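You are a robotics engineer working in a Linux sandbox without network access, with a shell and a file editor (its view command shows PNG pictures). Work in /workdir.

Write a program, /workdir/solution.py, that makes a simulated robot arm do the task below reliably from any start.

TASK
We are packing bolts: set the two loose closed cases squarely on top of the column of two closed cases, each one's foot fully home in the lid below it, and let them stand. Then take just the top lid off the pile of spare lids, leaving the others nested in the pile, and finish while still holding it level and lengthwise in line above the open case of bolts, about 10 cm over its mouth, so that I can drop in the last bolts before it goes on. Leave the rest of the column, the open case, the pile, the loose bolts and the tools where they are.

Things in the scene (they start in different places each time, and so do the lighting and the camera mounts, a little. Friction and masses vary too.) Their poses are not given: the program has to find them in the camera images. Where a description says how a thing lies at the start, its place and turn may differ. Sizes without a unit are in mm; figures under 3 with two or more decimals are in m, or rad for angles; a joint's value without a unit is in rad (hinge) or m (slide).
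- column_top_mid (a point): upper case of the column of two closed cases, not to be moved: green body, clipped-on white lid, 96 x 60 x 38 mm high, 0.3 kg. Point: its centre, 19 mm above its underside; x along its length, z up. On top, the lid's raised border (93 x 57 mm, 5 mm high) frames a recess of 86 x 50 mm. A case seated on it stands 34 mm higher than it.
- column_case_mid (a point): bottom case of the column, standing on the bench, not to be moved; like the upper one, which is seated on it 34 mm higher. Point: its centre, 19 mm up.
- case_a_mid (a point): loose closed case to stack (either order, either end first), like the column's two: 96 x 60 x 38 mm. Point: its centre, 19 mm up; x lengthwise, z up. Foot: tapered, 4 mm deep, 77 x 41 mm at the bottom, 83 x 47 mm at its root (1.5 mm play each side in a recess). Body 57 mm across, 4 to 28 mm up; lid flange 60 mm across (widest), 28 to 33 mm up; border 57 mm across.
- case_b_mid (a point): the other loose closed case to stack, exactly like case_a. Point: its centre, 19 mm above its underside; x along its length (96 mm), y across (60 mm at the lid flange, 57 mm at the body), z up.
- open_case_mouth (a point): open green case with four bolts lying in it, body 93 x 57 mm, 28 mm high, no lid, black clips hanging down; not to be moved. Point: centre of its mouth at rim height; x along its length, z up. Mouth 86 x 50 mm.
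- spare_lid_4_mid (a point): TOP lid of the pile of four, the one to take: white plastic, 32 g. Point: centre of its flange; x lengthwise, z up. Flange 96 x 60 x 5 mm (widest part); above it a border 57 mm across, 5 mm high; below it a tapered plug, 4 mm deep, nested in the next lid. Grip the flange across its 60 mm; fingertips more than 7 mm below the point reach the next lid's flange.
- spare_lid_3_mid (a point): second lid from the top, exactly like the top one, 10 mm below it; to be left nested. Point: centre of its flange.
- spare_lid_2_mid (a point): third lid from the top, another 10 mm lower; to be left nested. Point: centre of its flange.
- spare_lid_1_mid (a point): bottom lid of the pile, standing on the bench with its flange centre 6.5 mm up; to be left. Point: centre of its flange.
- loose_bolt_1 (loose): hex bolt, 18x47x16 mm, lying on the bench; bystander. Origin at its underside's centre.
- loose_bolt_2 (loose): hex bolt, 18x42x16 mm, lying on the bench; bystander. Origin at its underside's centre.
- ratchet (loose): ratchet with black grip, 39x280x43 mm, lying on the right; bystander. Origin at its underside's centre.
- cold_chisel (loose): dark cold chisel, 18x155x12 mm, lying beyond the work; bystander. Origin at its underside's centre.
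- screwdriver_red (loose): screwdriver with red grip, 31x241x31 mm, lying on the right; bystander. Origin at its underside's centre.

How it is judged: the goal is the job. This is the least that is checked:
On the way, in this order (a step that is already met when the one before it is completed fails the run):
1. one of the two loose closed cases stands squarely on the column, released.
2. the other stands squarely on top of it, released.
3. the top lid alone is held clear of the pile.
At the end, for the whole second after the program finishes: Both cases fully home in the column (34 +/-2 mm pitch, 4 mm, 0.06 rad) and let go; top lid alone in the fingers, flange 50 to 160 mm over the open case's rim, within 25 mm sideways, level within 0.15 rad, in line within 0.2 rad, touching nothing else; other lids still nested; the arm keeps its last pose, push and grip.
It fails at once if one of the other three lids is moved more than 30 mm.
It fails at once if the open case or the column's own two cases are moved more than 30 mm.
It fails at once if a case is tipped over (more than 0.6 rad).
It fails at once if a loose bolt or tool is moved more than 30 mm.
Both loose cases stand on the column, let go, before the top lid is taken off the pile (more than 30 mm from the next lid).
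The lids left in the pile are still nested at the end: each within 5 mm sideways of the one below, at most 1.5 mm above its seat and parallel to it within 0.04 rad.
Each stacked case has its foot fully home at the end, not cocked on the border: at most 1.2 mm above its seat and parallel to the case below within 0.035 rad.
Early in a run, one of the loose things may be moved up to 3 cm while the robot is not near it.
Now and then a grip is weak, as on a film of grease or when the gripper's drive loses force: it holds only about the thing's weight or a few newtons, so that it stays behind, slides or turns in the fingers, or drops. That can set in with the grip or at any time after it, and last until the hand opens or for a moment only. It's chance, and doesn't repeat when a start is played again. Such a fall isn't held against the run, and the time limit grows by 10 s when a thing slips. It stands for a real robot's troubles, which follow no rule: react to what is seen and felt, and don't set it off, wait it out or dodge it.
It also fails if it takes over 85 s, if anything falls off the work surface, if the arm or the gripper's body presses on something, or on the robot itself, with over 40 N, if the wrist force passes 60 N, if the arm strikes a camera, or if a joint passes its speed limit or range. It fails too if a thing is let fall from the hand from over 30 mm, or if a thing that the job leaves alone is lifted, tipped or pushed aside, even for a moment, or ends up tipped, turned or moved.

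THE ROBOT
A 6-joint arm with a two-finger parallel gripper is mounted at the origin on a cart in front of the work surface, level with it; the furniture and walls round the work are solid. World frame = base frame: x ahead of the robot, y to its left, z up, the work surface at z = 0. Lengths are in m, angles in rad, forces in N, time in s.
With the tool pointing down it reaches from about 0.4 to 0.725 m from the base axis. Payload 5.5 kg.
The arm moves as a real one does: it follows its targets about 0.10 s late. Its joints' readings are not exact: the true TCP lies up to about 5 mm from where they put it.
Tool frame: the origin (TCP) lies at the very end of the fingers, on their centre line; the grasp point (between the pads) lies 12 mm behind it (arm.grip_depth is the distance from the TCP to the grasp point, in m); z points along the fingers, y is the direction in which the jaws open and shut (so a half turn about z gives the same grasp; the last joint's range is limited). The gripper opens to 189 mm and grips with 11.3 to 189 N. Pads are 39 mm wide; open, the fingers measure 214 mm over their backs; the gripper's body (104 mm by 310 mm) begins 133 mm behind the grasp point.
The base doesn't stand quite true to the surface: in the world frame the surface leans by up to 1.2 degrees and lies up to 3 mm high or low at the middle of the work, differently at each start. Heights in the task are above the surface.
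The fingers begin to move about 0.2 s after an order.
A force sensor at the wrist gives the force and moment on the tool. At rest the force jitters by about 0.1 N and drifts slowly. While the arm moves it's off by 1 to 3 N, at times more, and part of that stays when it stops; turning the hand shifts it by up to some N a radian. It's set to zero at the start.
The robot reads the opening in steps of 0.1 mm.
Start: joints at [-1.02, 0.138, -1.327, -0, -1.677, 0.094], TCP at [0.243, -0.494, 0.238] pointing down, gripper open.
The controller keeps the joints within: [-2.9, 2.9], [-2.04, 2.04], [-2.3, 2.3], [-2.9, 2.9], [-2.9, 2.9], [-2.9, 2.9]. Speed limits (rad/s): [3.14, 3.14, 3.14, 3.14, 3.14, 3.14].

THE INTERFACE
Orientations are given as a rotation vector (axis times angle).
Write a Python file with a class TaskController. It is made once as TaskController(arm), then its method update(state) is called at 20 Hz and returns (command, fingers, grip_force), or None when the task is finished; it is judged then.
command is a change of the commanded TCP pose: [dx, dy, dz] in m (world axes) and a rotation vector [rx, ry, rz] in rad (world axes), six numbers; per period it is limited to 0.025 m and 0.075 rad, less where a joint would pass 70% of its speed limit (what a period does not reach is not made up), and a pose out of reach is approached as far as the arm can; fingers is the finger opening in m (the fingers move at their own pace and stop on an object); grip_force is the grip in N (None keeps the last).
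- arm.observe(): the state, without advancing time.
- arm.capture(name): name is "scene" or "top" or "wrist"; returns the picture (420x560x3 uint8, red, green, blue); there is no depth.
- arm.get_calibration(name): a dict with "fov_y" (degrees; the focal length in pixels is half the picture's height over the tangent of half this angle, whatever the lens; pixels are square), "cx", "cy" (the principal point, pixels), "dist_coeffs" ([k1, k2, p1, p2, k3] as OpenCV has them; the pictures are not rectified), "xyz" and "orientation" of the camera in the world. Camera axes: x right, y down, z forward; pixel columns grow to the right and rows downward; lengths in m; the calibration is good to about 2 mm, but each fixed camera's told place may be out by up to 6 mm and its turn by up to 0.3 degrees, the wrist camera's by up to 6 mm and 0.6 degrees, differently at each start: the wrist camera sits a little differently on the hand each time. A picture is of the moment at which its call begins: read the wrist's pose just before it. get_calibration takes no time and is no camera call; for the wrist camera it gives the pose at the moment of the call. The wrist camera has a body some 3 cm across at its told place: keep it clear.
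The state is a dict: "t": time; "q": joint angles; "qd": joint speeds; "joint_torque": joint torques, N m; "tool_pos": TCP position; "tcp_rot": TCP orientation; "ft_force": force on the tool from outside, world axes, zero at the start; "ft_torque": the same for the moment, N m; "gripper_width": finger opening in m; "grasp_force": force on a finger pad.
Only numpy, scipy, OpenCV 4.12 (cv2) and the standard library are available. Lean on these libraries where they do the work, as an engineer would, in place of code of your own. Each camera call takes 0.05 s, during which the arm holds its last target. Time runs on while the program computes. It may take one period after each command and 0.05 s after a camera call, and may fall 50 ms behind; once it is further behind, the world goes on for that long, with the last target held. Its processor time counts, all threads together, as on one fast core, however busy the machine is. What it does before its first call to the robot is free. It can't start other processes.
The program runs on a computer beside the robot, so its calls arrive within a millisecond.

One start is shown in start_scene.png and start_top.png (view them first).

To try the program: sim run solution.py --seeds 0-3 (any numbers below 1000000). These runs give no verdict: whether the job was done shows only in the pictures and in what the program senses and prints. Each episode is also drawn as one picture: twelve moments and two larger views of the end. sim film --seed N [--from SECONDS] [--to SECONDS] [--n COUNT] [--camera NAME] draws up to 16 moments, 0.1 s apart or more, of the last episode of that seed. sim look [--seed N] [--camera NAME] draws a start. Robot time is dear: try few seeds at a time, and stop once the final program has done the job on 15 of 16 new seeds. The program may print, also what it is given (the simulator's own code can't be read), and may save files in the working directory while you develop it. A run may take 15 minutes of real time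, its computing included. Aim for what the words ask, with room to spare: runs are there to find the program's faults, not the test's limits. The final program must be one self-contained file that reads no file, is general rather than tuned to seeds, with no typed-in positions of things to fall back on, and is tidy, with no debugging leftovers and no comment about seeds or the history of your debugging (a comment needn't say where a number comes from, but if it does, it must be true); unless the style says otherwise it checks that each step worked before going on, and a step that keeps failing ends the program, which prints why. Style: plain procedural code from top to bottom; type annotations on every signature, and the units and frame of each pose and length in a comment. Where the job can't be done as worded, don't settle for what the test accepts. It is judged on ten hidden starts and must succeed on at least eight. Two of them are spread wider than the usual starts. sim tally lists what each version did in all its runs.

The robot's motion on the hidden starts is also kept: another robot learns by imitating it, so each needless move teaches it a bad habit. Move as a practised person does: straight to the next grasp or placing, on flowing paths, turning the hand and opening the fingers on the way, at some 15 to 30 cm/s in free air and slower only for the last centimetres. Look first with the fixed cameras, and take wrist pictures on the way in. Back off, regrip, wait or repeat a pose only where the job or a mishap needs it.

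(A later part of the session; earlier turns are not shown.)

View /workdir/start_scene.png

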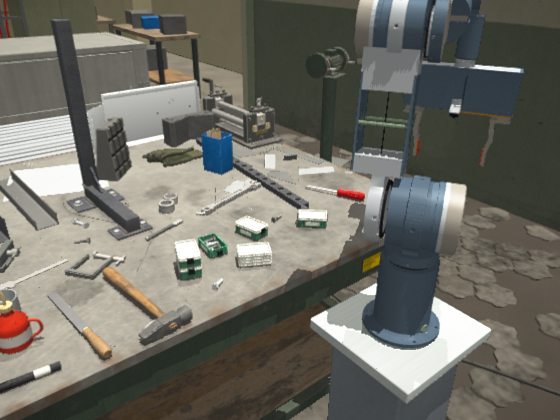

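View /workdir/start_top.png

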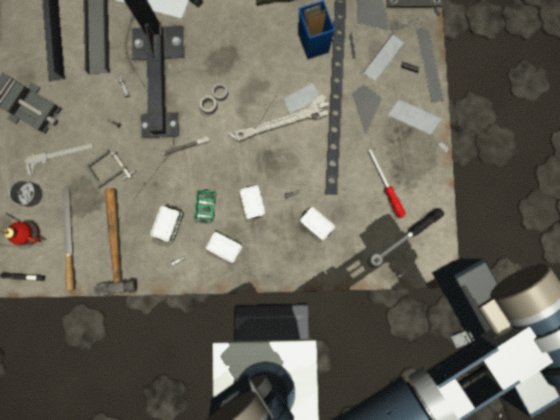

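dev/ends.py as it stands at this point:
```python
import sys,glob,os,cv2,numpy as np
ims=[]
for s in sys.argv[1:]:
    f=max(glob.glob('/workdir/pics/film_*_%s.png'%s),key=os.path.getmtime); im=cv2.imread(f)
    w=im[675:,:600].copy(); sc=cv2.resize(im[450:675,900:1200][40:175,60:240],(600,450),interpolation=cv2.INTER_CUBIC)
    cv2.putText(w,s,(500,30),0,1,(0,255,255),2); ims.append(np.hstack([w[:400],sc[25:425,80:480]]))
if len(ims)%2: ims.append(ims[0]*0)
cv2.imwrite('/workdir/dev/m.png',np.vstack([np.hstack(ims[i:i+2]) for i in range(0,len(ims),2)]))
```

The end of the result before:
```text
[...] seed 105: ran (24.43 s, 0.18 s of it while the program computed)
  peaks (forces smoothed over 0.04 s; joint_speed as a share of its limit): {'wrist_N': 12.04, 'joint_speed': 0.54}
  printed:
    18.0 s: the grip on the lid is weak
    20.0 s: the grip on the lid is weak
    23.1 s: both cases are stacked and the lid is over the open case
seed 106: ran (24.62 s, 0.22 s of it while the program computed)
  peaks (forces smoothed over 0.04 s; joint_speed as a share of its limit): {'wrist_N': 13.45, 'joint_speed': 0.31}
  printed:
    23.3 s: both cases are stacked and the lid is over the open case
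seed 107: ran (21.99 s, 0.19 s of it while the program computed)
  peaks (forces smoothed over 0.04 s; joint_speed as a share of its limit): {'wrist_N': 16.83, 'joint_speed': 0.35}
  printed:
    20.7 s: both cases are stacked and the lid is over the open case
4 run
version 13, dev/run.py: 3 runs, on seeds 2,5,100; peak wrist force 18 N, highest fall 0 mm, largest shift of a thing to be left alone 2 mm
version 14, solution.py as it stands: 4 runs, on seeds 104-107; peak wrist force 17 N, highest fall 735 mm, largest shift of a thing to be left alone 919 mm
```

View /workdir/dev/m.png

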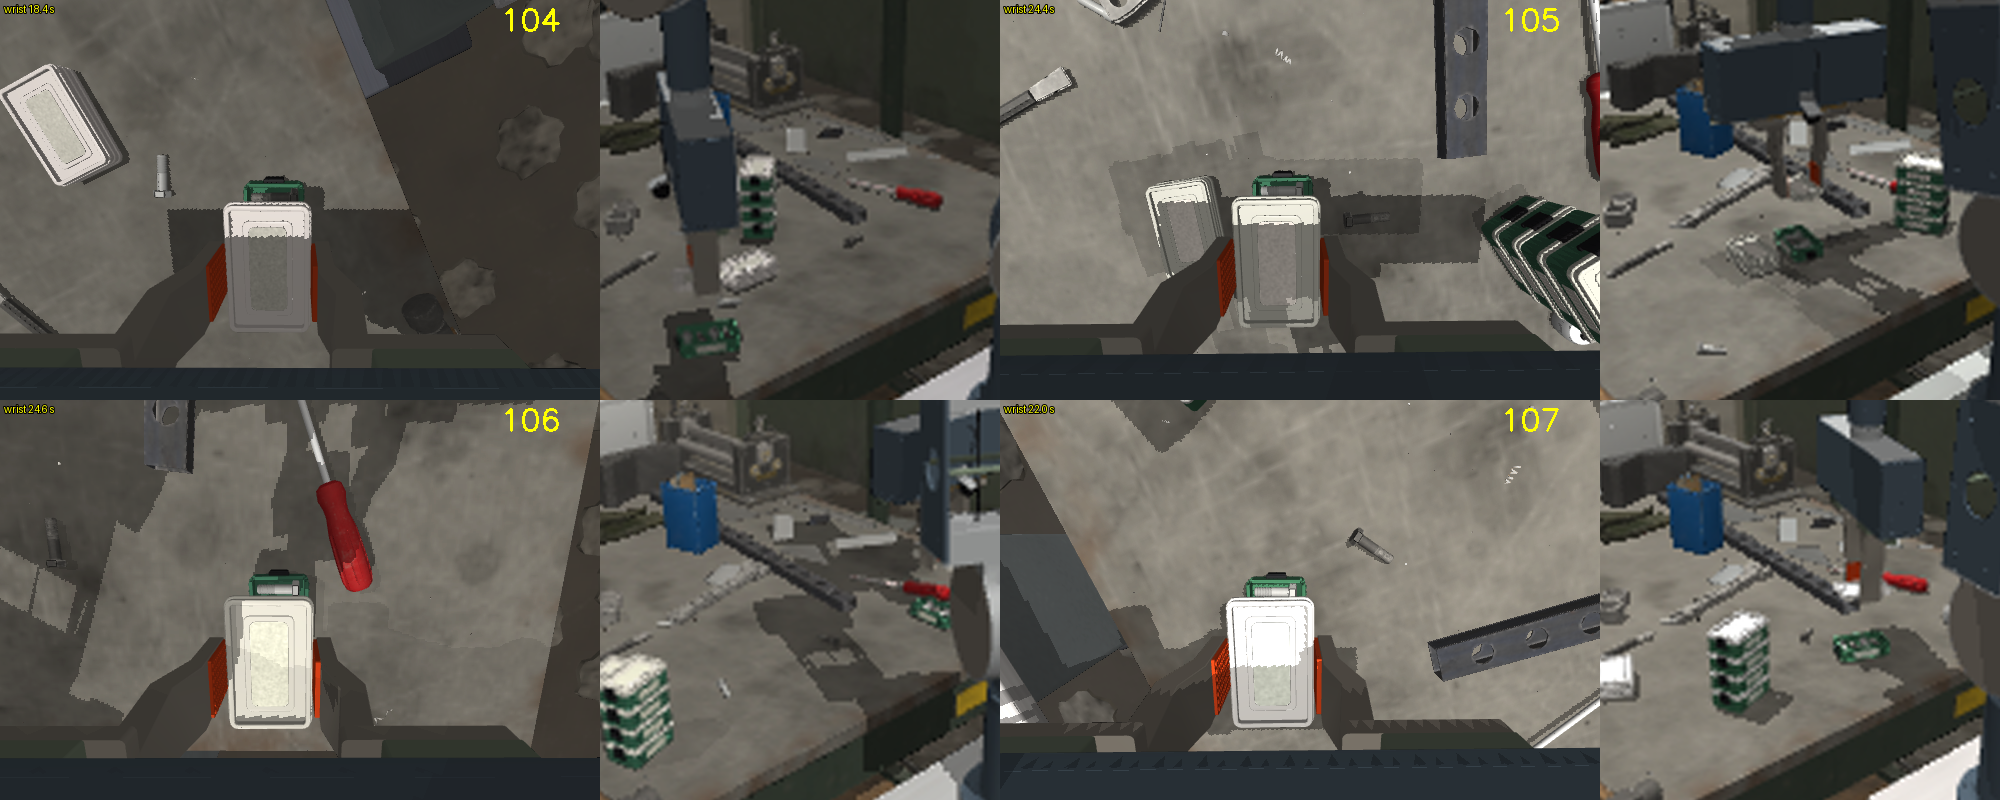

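```bash
cd /workdir && for s in 104 105 106 107; do sim film --seed $s --from 0 --to 3 --n 4 --camera top; done; ls -t pics | head -5; python3 - <<'EOF'
import cv2,glob,os,numpy as np
ims=[cv2.imread(max(glob.glob('/workdir/pics/part_*_%d.png'%s),key=os.path.getmtime)) for s in (104,105,106,107)]
print([i.shape for i in ims]); cv2.imwrite('/workdir/dev/m.png',np.vstack(ims))
EOF
```

View /workdir/dev/m.png

```text
picture: /workdir/pics/part_3_104.png
picture: /workdir/pics/part_4_105.png
picture: /workdir/pics/part_5_106.png
picture: /workdir/pics/part_6_107.png
part_6_107.png
part_5_106.png
part_4_105.png
part_3_104.png
film_67_107.png
[(900, 1200, 3), (900, 1200, 3), (900, 1200, 3), (900, 1200, 3)]
```

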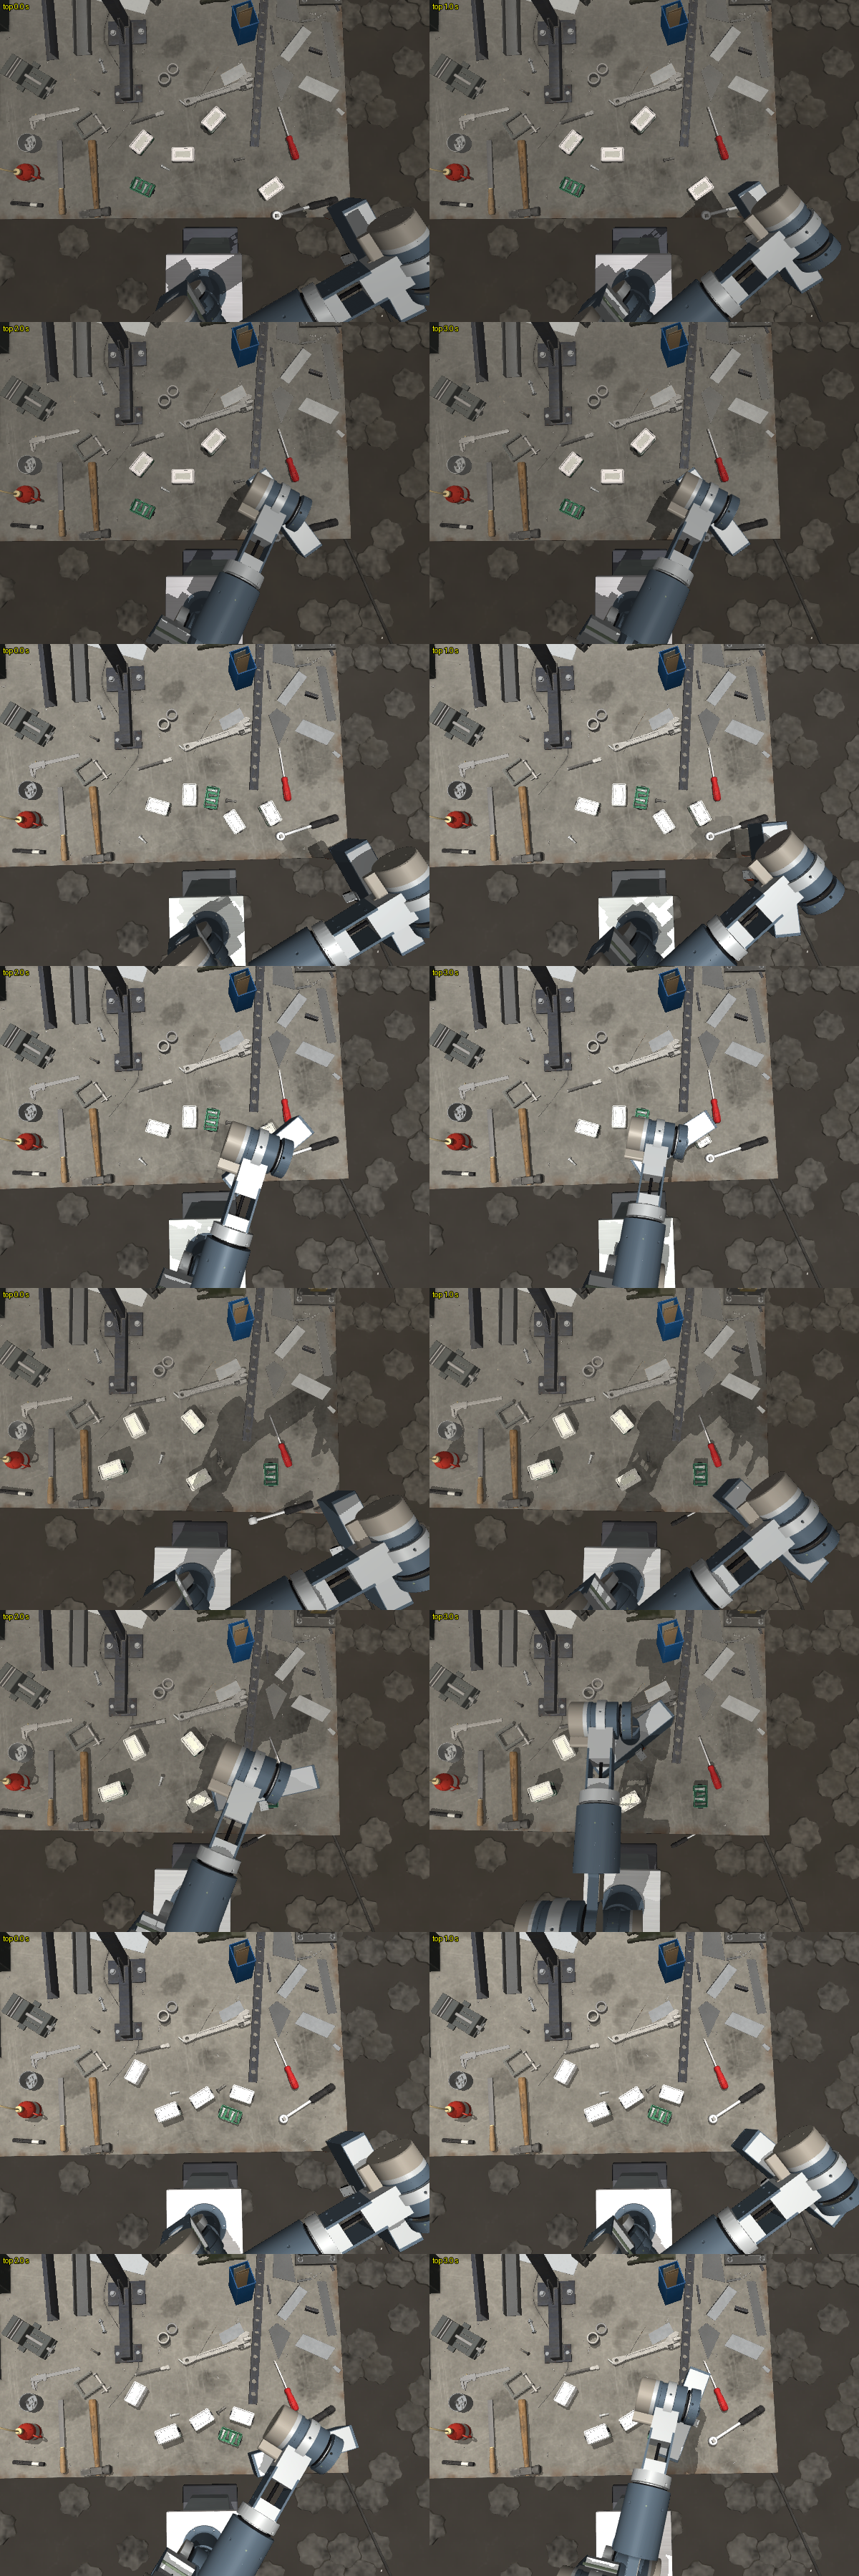

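```bash
cd /workdir && sim film --seed 106 --from 0 --to 0.5 --n 6 --camera top; cp $(ls -t pics/part_* | head -1) dev/f.png; sim run solution.py --seeds 108-111 | grep -v drawn; python3 dev/ends.py 108 109 110 111
```

View /workdir/dev/f.png

View /workdir/dev/m.png

```text
picture: /workdir/pics/part_7_106.png
seed 108: ran (20.69 s, 0.19 s of it while the program computed)
  peaks (forces smoothed over 0.04 s; joint_speed as a share of its limit): {'wrist_N': 11.23, 'joint_speed': 0.54}
  printed:
    19.4 s: both cases are stacked and the lid is over the open case
seed 109: ran (20.86 s, 0.21 s of it while the program computed)
  peaks (forces smoothed over 0.04 s; joint_speed as a share of its limit): {'wrist_N': 12.03, 'joint_speed': 0.45}
  printed:
    19.6 s: both cases are stacked and the lid is over the open case
seed 110: ran (19.35 s, 0.2 s of it while the program computed)
  peaks (forces smoothed over 0.04 s; joint_speed as a share of its limit): {'wrist_N': 11.52, 'joint_speed': 0.51}
  printed:
    18.1 s: both cases are stacked and the lid is over the open case
seed 111: ran (21.7 s, 0.2 s of it while the program computed)
  peaks (forces smoothed over 0.04 s; joint_speed as a share of its limit): {'wrist_N': 8.23, 'joint_speed': 0.55}
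  printed:
    20.4 s: both cases are stacked and the lid is over the open case
4 run
```

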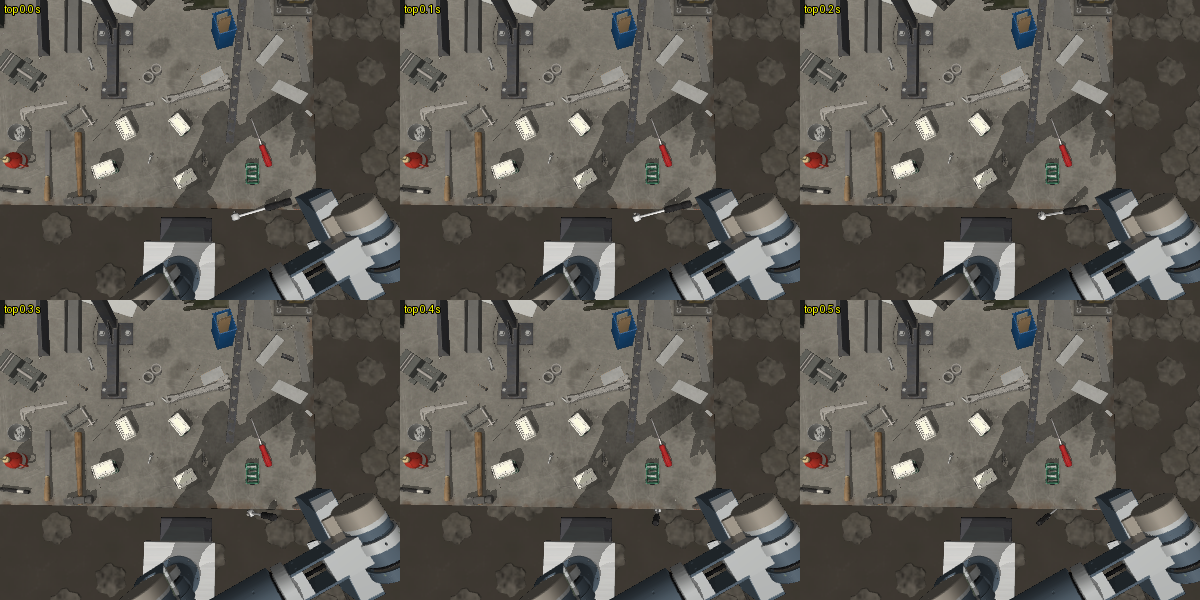

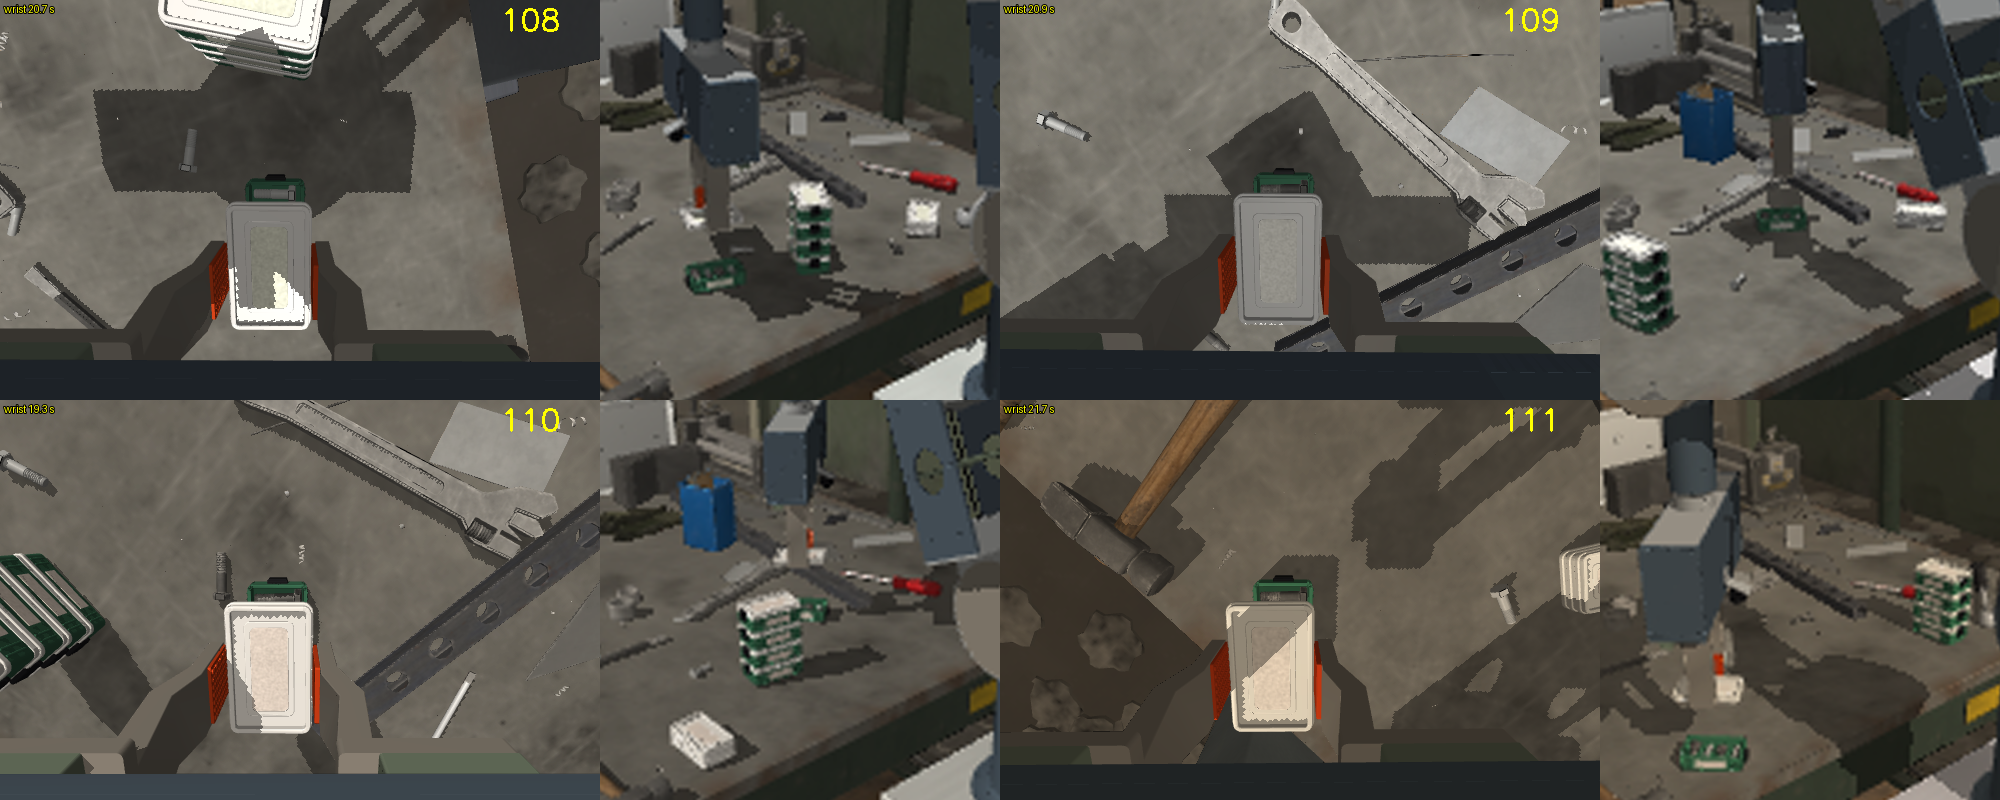

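```bash
cd /workdir && sim run solution.py --seeds 112-115 | grep -v drawn; python3 dev/ends.py 112 113 114 115; sim tally | tail -1; sim tally --help | head
```

View /workdir/dev/m.png

```text
seed 112: ran (21.17 s, 0.23 s of it while the program computed)
  peaks (forces smoothed over 0.04 s; joint_speed as a share of its limit): {'wrist_N': 16.62, 'joint_speed': 0.53}
  printed:
    19.9 s: both cases are stacked and the lid is over the open case
seed 113: ran (25.91 s, 0.21 s of it while the program computed)
  peaks (forces smoothed over 0.04 s; joint_speed as a share of its limit): {'wrist_N': 13.6, 'joint_speed': 0.54}
  printed:
    24.6 s: both cases are stacked and the lid is over the open case
seed 114: ran (19.26 s, 0.21 s of it while the program computed)
  peaks (forces smoothed over 0.04 s; joint_speed as a share of its limit): {'wrist_N': 10.56, 'joint_speed': 0.26}
  printed:
    18.0 s: both cases are stacked and the lid is over the open case
seed 115: ran (20.17 s, 0.22 s of it while the program computed)
  peaks (forces smoothed over 0.04 s; joint_speed as a share of its limit): {'wrist_N': 7.91, 'joint_speed': 0.54}
  printed:
    18.9 s: both cases are stacked and the lid is over the open case
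4 run
version 14, solution.py as it stands: 12 runs, on seeds 104-115; peak wrist force 17 N, highest fall 735 mm, largest shift of a thing to be left alone 919 mm
usage: sim tally [-h] [program]

positional arguments:
  program

options:
  -h, --help  show this help message and exit
```

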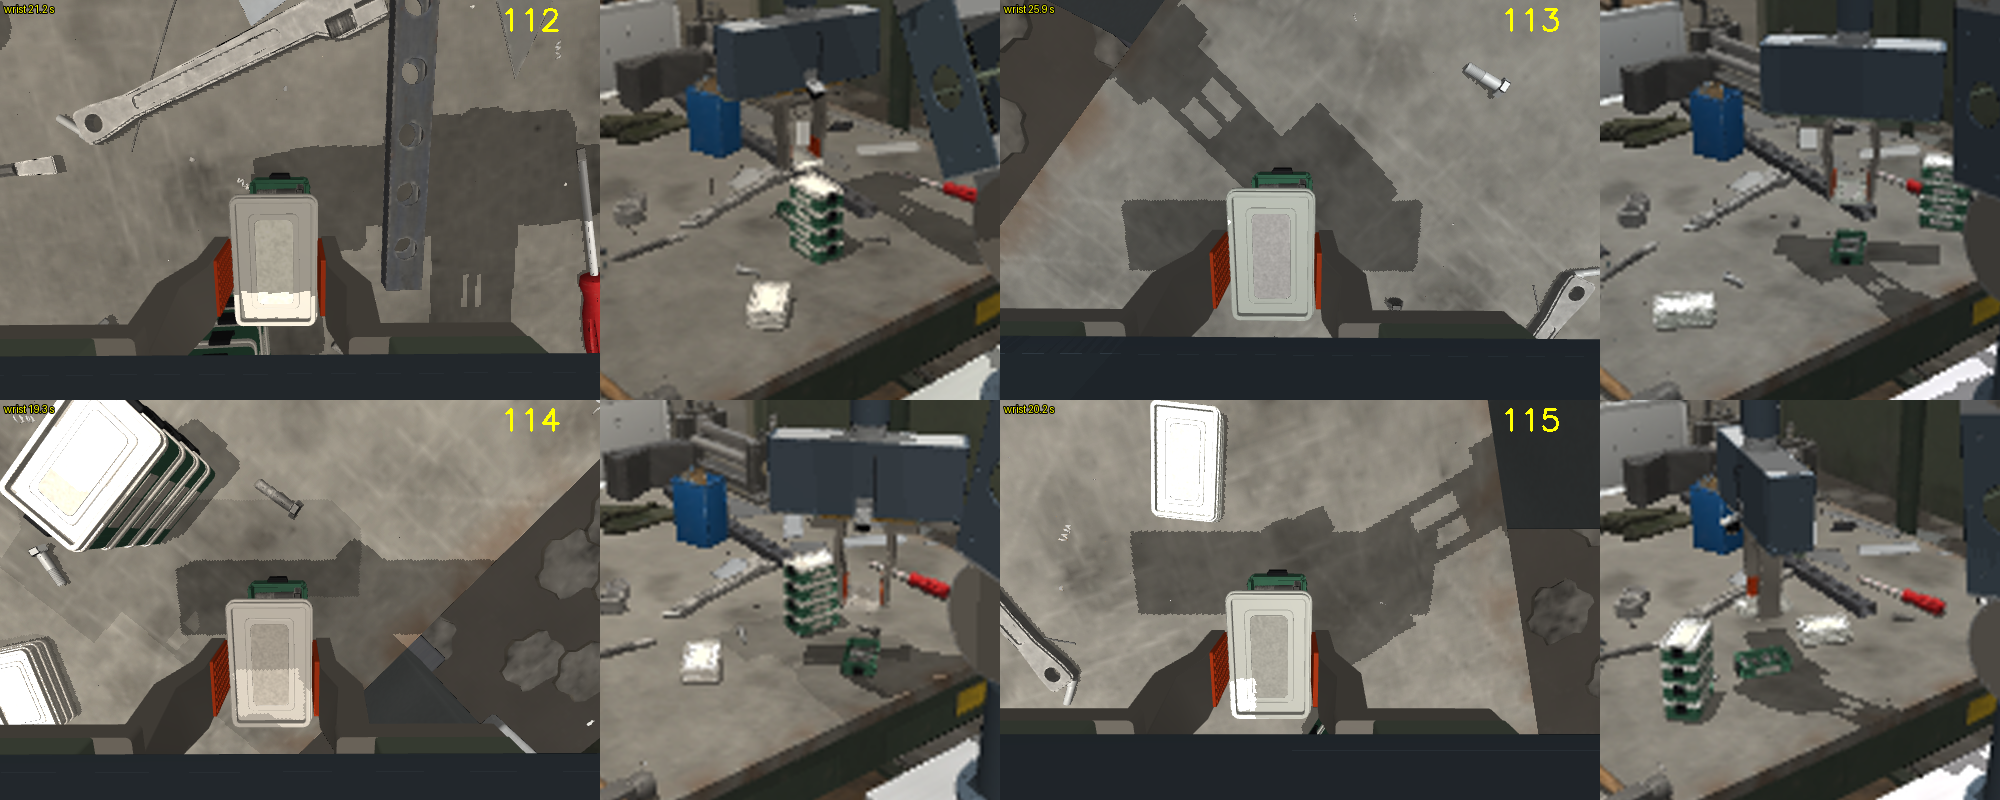

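```bash
cd /workdir && sim run solution.py --seeds 116-119 | grep -v drawn; python3 dev/ends.py 116 117 118 119; sim tally | tail -1; sim film --seed 113 --from 3 --to 18 --n 16 --camera top; cp $(ls -t pics/part_* | head -1) dev/f.png
```

View /workdir/dev/m.png

View /workdir/dev/f.png

```text
seed 116: ran (20.52 s, 0.22 s of it while the program computed)
  peaks (forces smoothed over 0.04 s; joint_speed as a share of its limit): {'wrist_N': 11.89, 'joint_speed': 0.33}
  printed:
    15.9 s: the grip on the lid is weak
    19.2 s: both cases are stacked and the lid is over the open case
seed 117: ran (20.74 s, 0.19 s of it while the program computed)
  peaks (forces smoothed over 0.04 s; joint_speed as a share of its limit): {'wrist_N': 11.06, 'joint_speed': 0.53}
  printed:
    19.4 s: both cases are stacked and the lid is over the open case
seed 118: ran (19.29 s, 0.19 s of it while the program computed)
  peaks (forces smoothed over 0.04 s; joint_speed as a share of its limit): {'wrist_N': 9.09, 'joint_speed': 0.43}
  printed:
    18.0 s: both cases are stacked and the lid is over the open case
seed 119: ran (22.04 s, 0.19 s of it while the program computed)
  peaks (forces smoothed over 0.04 s; joint_speed as a share of its limit): {'wrist_N': 8.64, 'joint_speed': 0.53}
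  printed:
    20.7 s: both cases are stacked and the lid is over the open case
4 run
version 14, solution.py as it stands: 16 runs, on seeds 104-119; peak wrist force 17 N, highest fall 735 mm, largest shift of a thing to be left alone 919 mm
picture: /workdir/pics/part_8_113.png
```

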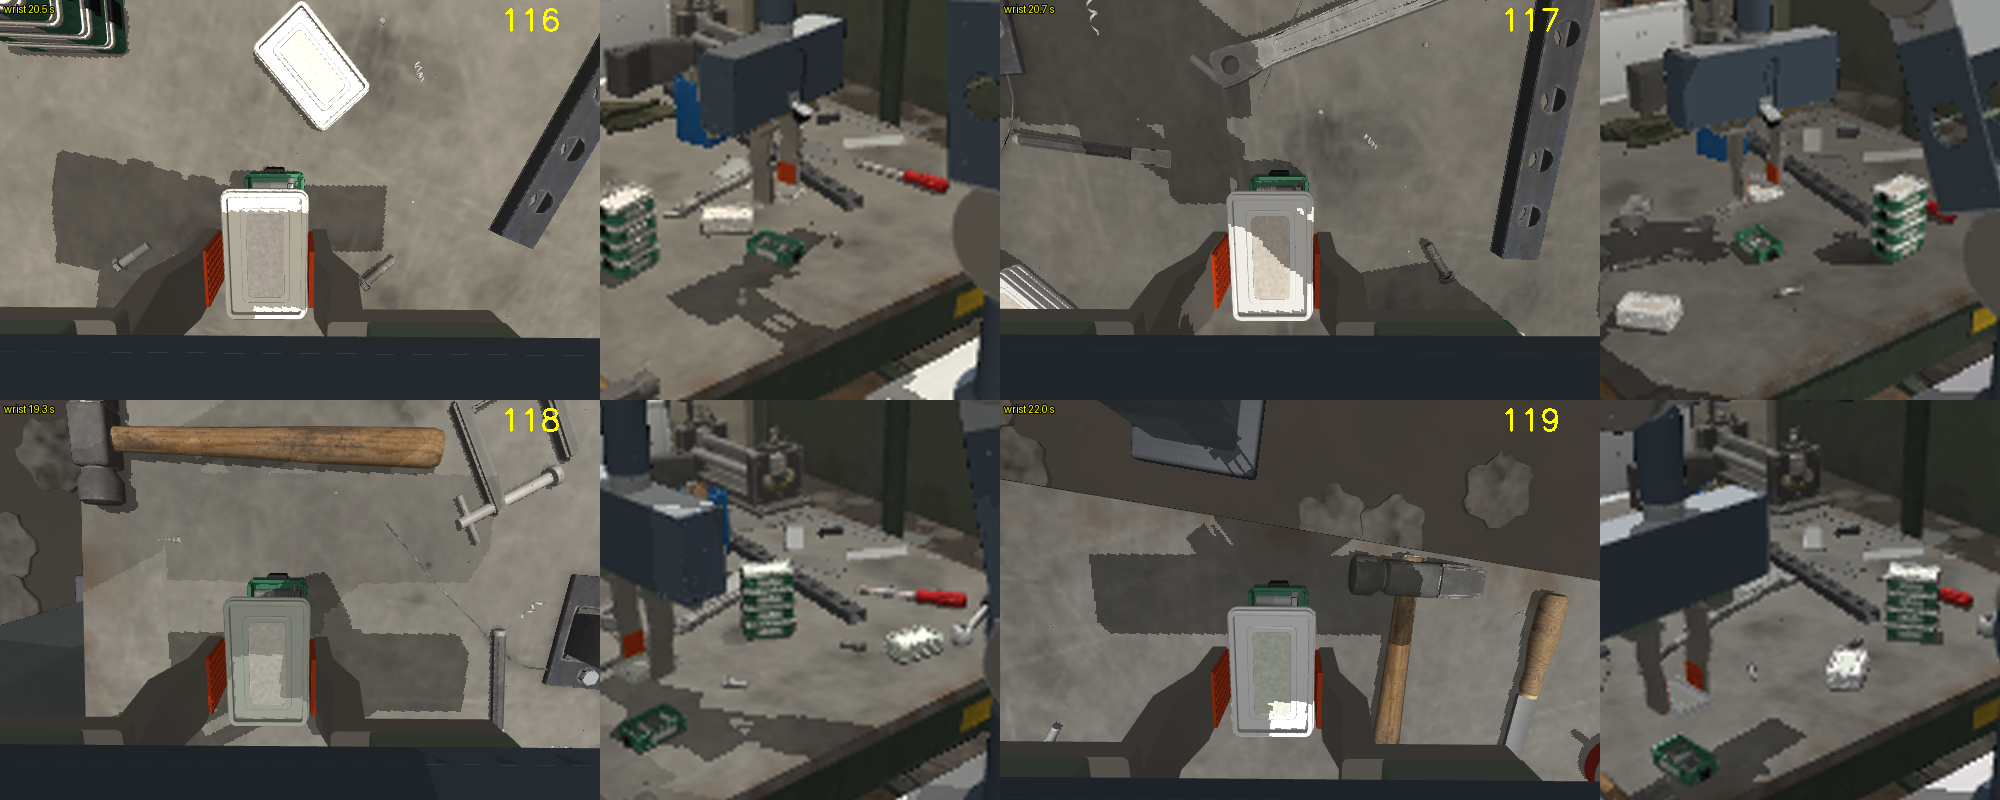

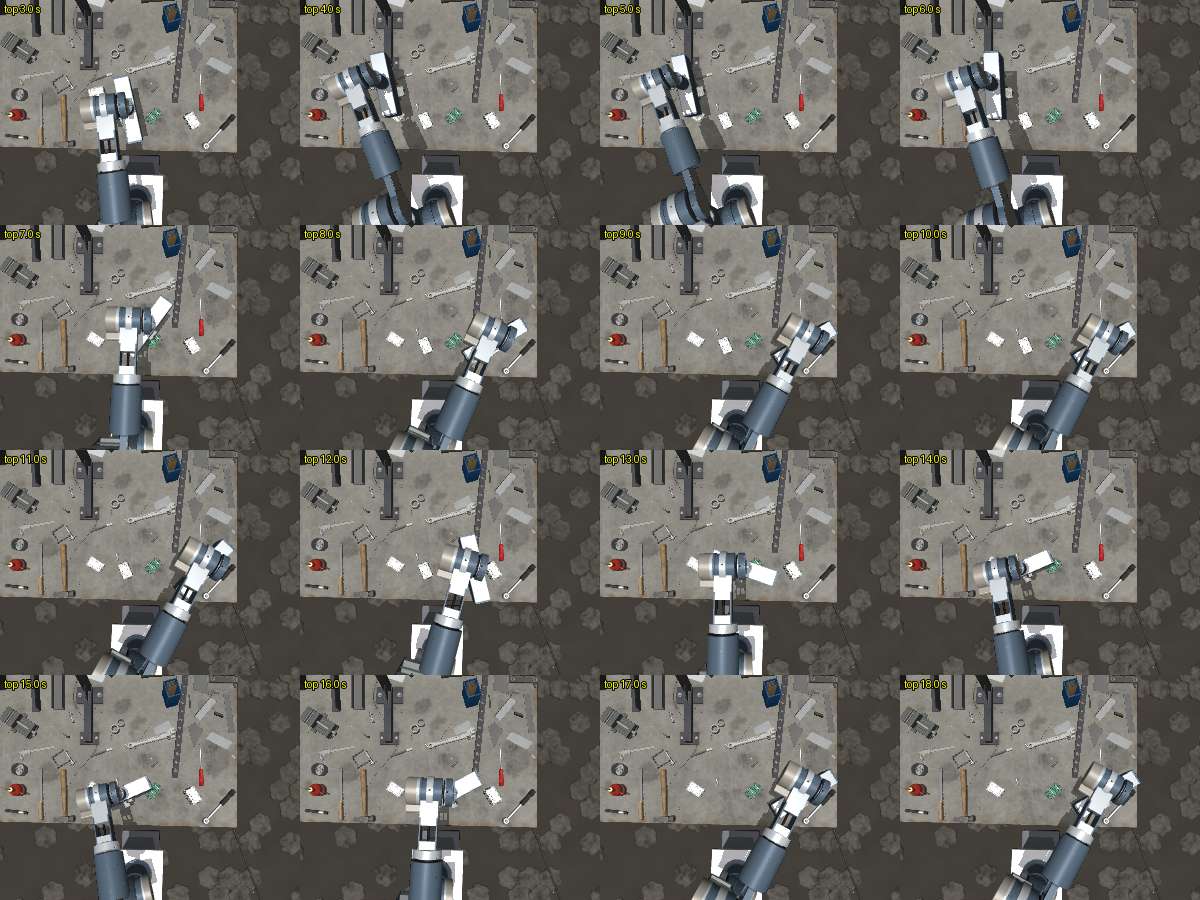

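```bash
cd /workdir && for s in $(seq 104 119); do sim film --seed $s --from 0 --n 2 --camera top >/dev/null; done; python3 - <<'EOF'
import cv2,glob,os,numpy as np
out=[]
for s in range(104,120):
    im=cv2.imread(max(glob.glob('/workdir/pics/part_*_%d.png'%s),key=os.path.getmtime)); w=im.shape[1]//2
    a,b=(cv2.cvtColor(x,cv2.COLOR_BGR2GRAY).astype('f4') for x in (im[:,:w],im[:,w:])); b*=np.median(a)/np.median(b)
    c=np.dstack([b,b,a]).clip(0,255).astype('uint8'); h=c.shape[0]
    c=cv2.resize(c[int(.25*h):int(.75*h),int(.2*w):int(.85*w)],(500,290),interpolation=cv2.INTER_CUBIC); cv2.putText(c,str(s),(5,25),0,.8,(0,255,255),2); out.append(c)
cv2.imwrite('/workdir/dev/m.png',np.vstack([np.hstack(out[i:i+4]) for i in range(0,16,4)]))
EOF
python3 - <<'EOF'
import ast,re
s=open('/workdir/solution.py').read(); t=ast.parse(s)
for n in ast.walk(t):
    if isinstance(n,ast.FunctionDef) and (n.returns is None or any(a.annotation is None and a.arg!='self' for a in n.args.args)): print('unannotated',n.name)
names=[n.name for n in t.body if isinstance(n,(ast.FunctionDef,ast.ClassDef))]+[x.id for n in t.body if isinstance(n,ast.Assign) for x in n.targets]
print('unused',[n for n in names if len(re.findall(r'\b%s\b'%n,s))<2], re.findall(r'seed|pickle|open\(|debug',s), len(s.splitlines()))
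EOF
sim tally
```

View /workdir/dev/m.png

```text
unused ['TaskController'] [] 1180
versions 1-2: 3 runs
version 3, dev/run.py: 2 runs, on seeds 0-1; peak wrist force 14 N, highest fall 0 mm, largest shift of a thing to be left alone 1 mm
version 4, dev/run.py: 4 runs, on seeds 1-4; peak wrist force 18 N, highest fall 0 mm, largest shift of a thing to be left alone 2 mm
version 5, dev/run.py: 6 runs, on seeds 1,3-7; peak wrist force 73 N, highest fall 0 mm, largest shift of a thing to be left alone 210 mm
version 6, dev/probe.py: 28 runs, on seeds 0-27; peak wrist force 0 N, highest fall 803 mm, largest shift of a thing to be left alone 882 mm
version 7, dev/run.py: 4 runs, on seeds 3-6; peak wrist force 17 N, highest fall 0 mm, largest shift of a thing to be left alone 19 mm
version 8, dev/run.py: 4 runs, on seeds 3,6,20-21; peak wrist force 16 N, highest fall 0 mm, largest shift of a thing to be left alone 0 mm
version 9, dev/run.py: 2 runs, on seeds 20-21; peak wrist force 13 N, highest fall 91 mm, largest shift of a thing to be left alone 24 mm
version 10, dev/run.py: 2 runs, on seeds 22-23; peak wrist force 23 N, highest fall 1 mm, largest shift of a thing to be left alone 2 mm
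version 11, solution.py: 4 runs, on seeds 100-103; peak wrist force 26 N, highest fall 0 mm, largest shift of a thing to be left alone 0 mm
version 12, dev/run.py: 1 runs, on seeds 100; peak wrist force 20 N, highest fall 1 mm, largest shift of a thing to be left alone 4 mm
version 13, dev/run.py: 3 runs, on seeds 2,5,100; peak wrist force 18 N, highest fall 0 mm, largest shift of a thing to be left alone 2 mm
version 14, solution.py as it stands: 16 runs, on seeds 104-119; peak wrist force 17 N, highest fall 735 mm, largest shift of a thing to be left alone 919 mm
```

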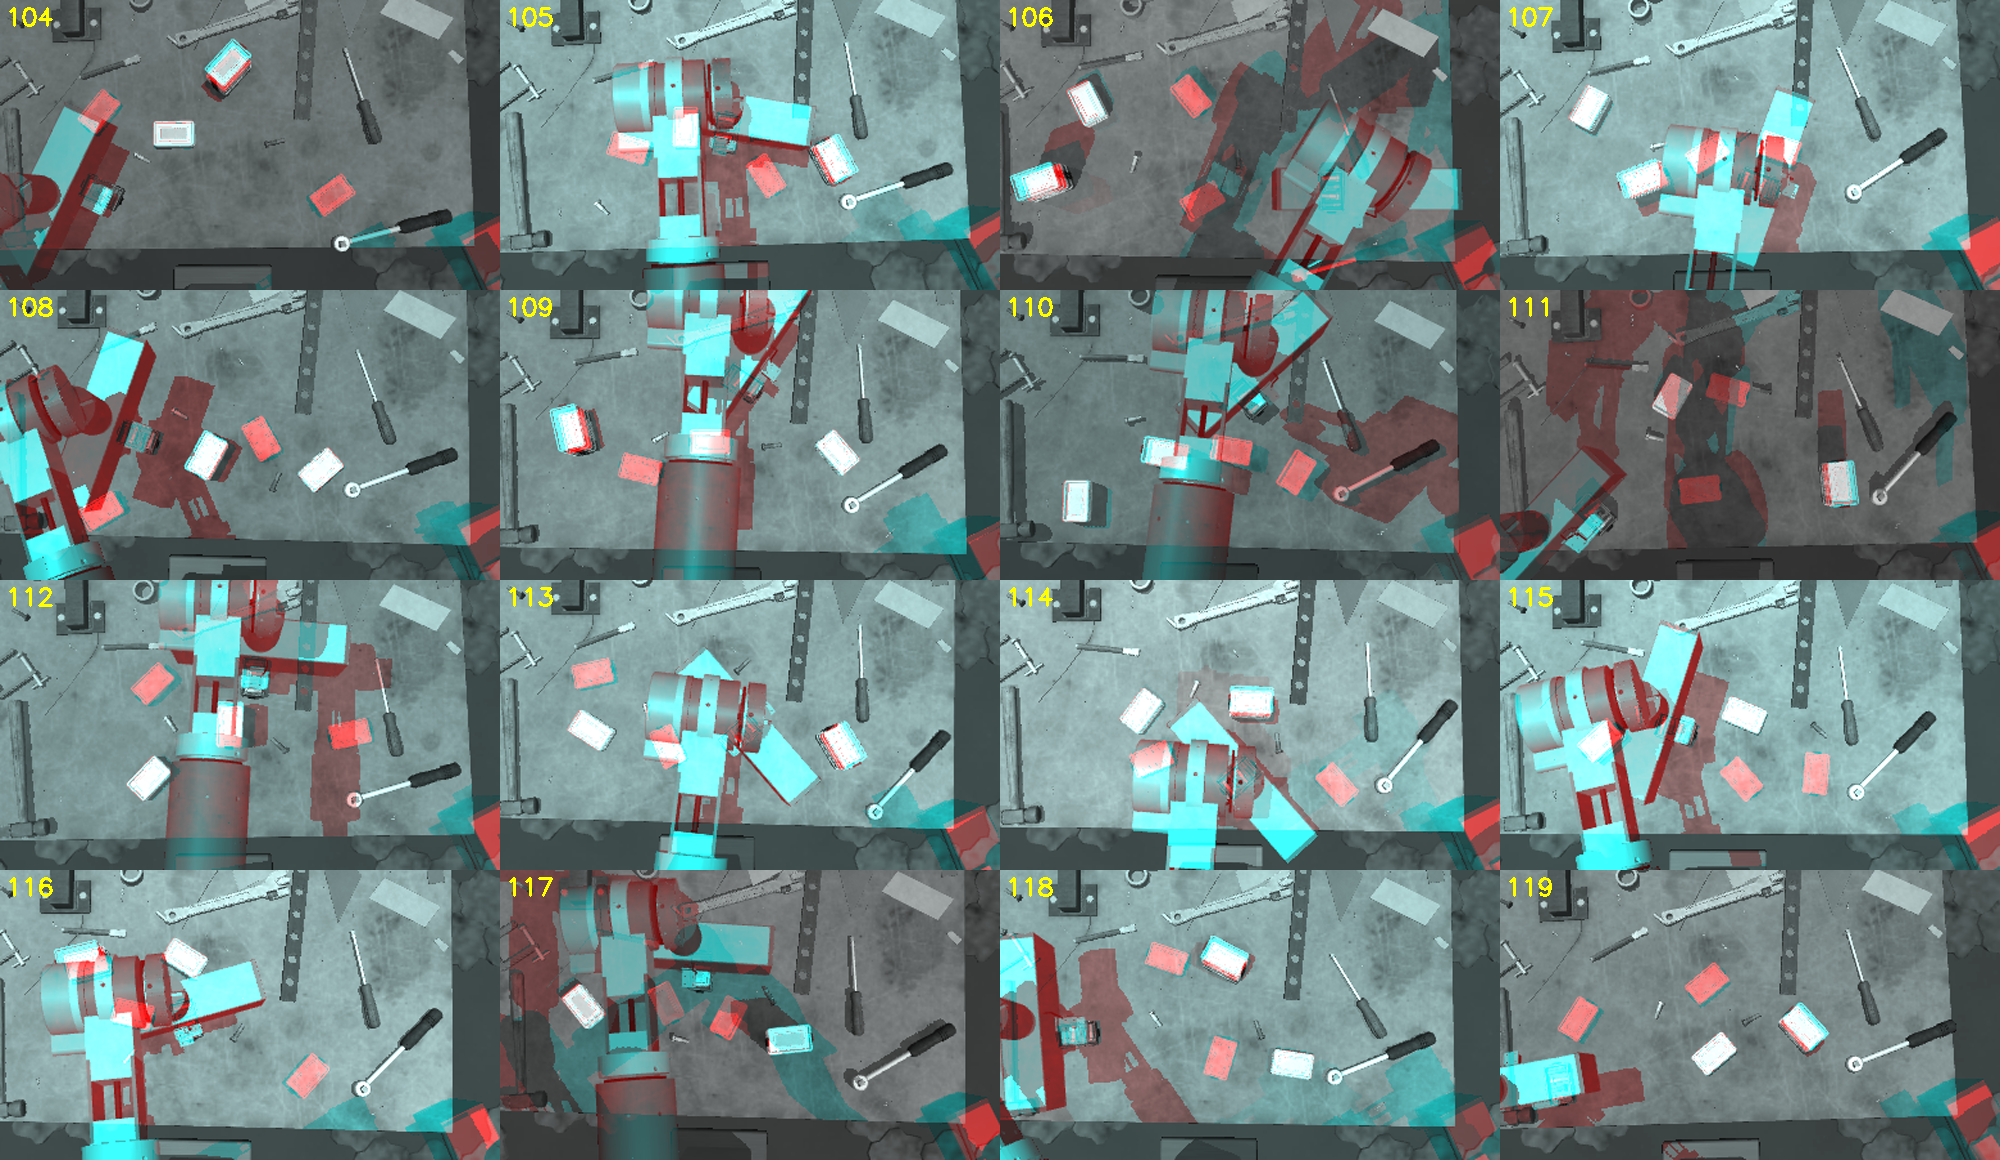

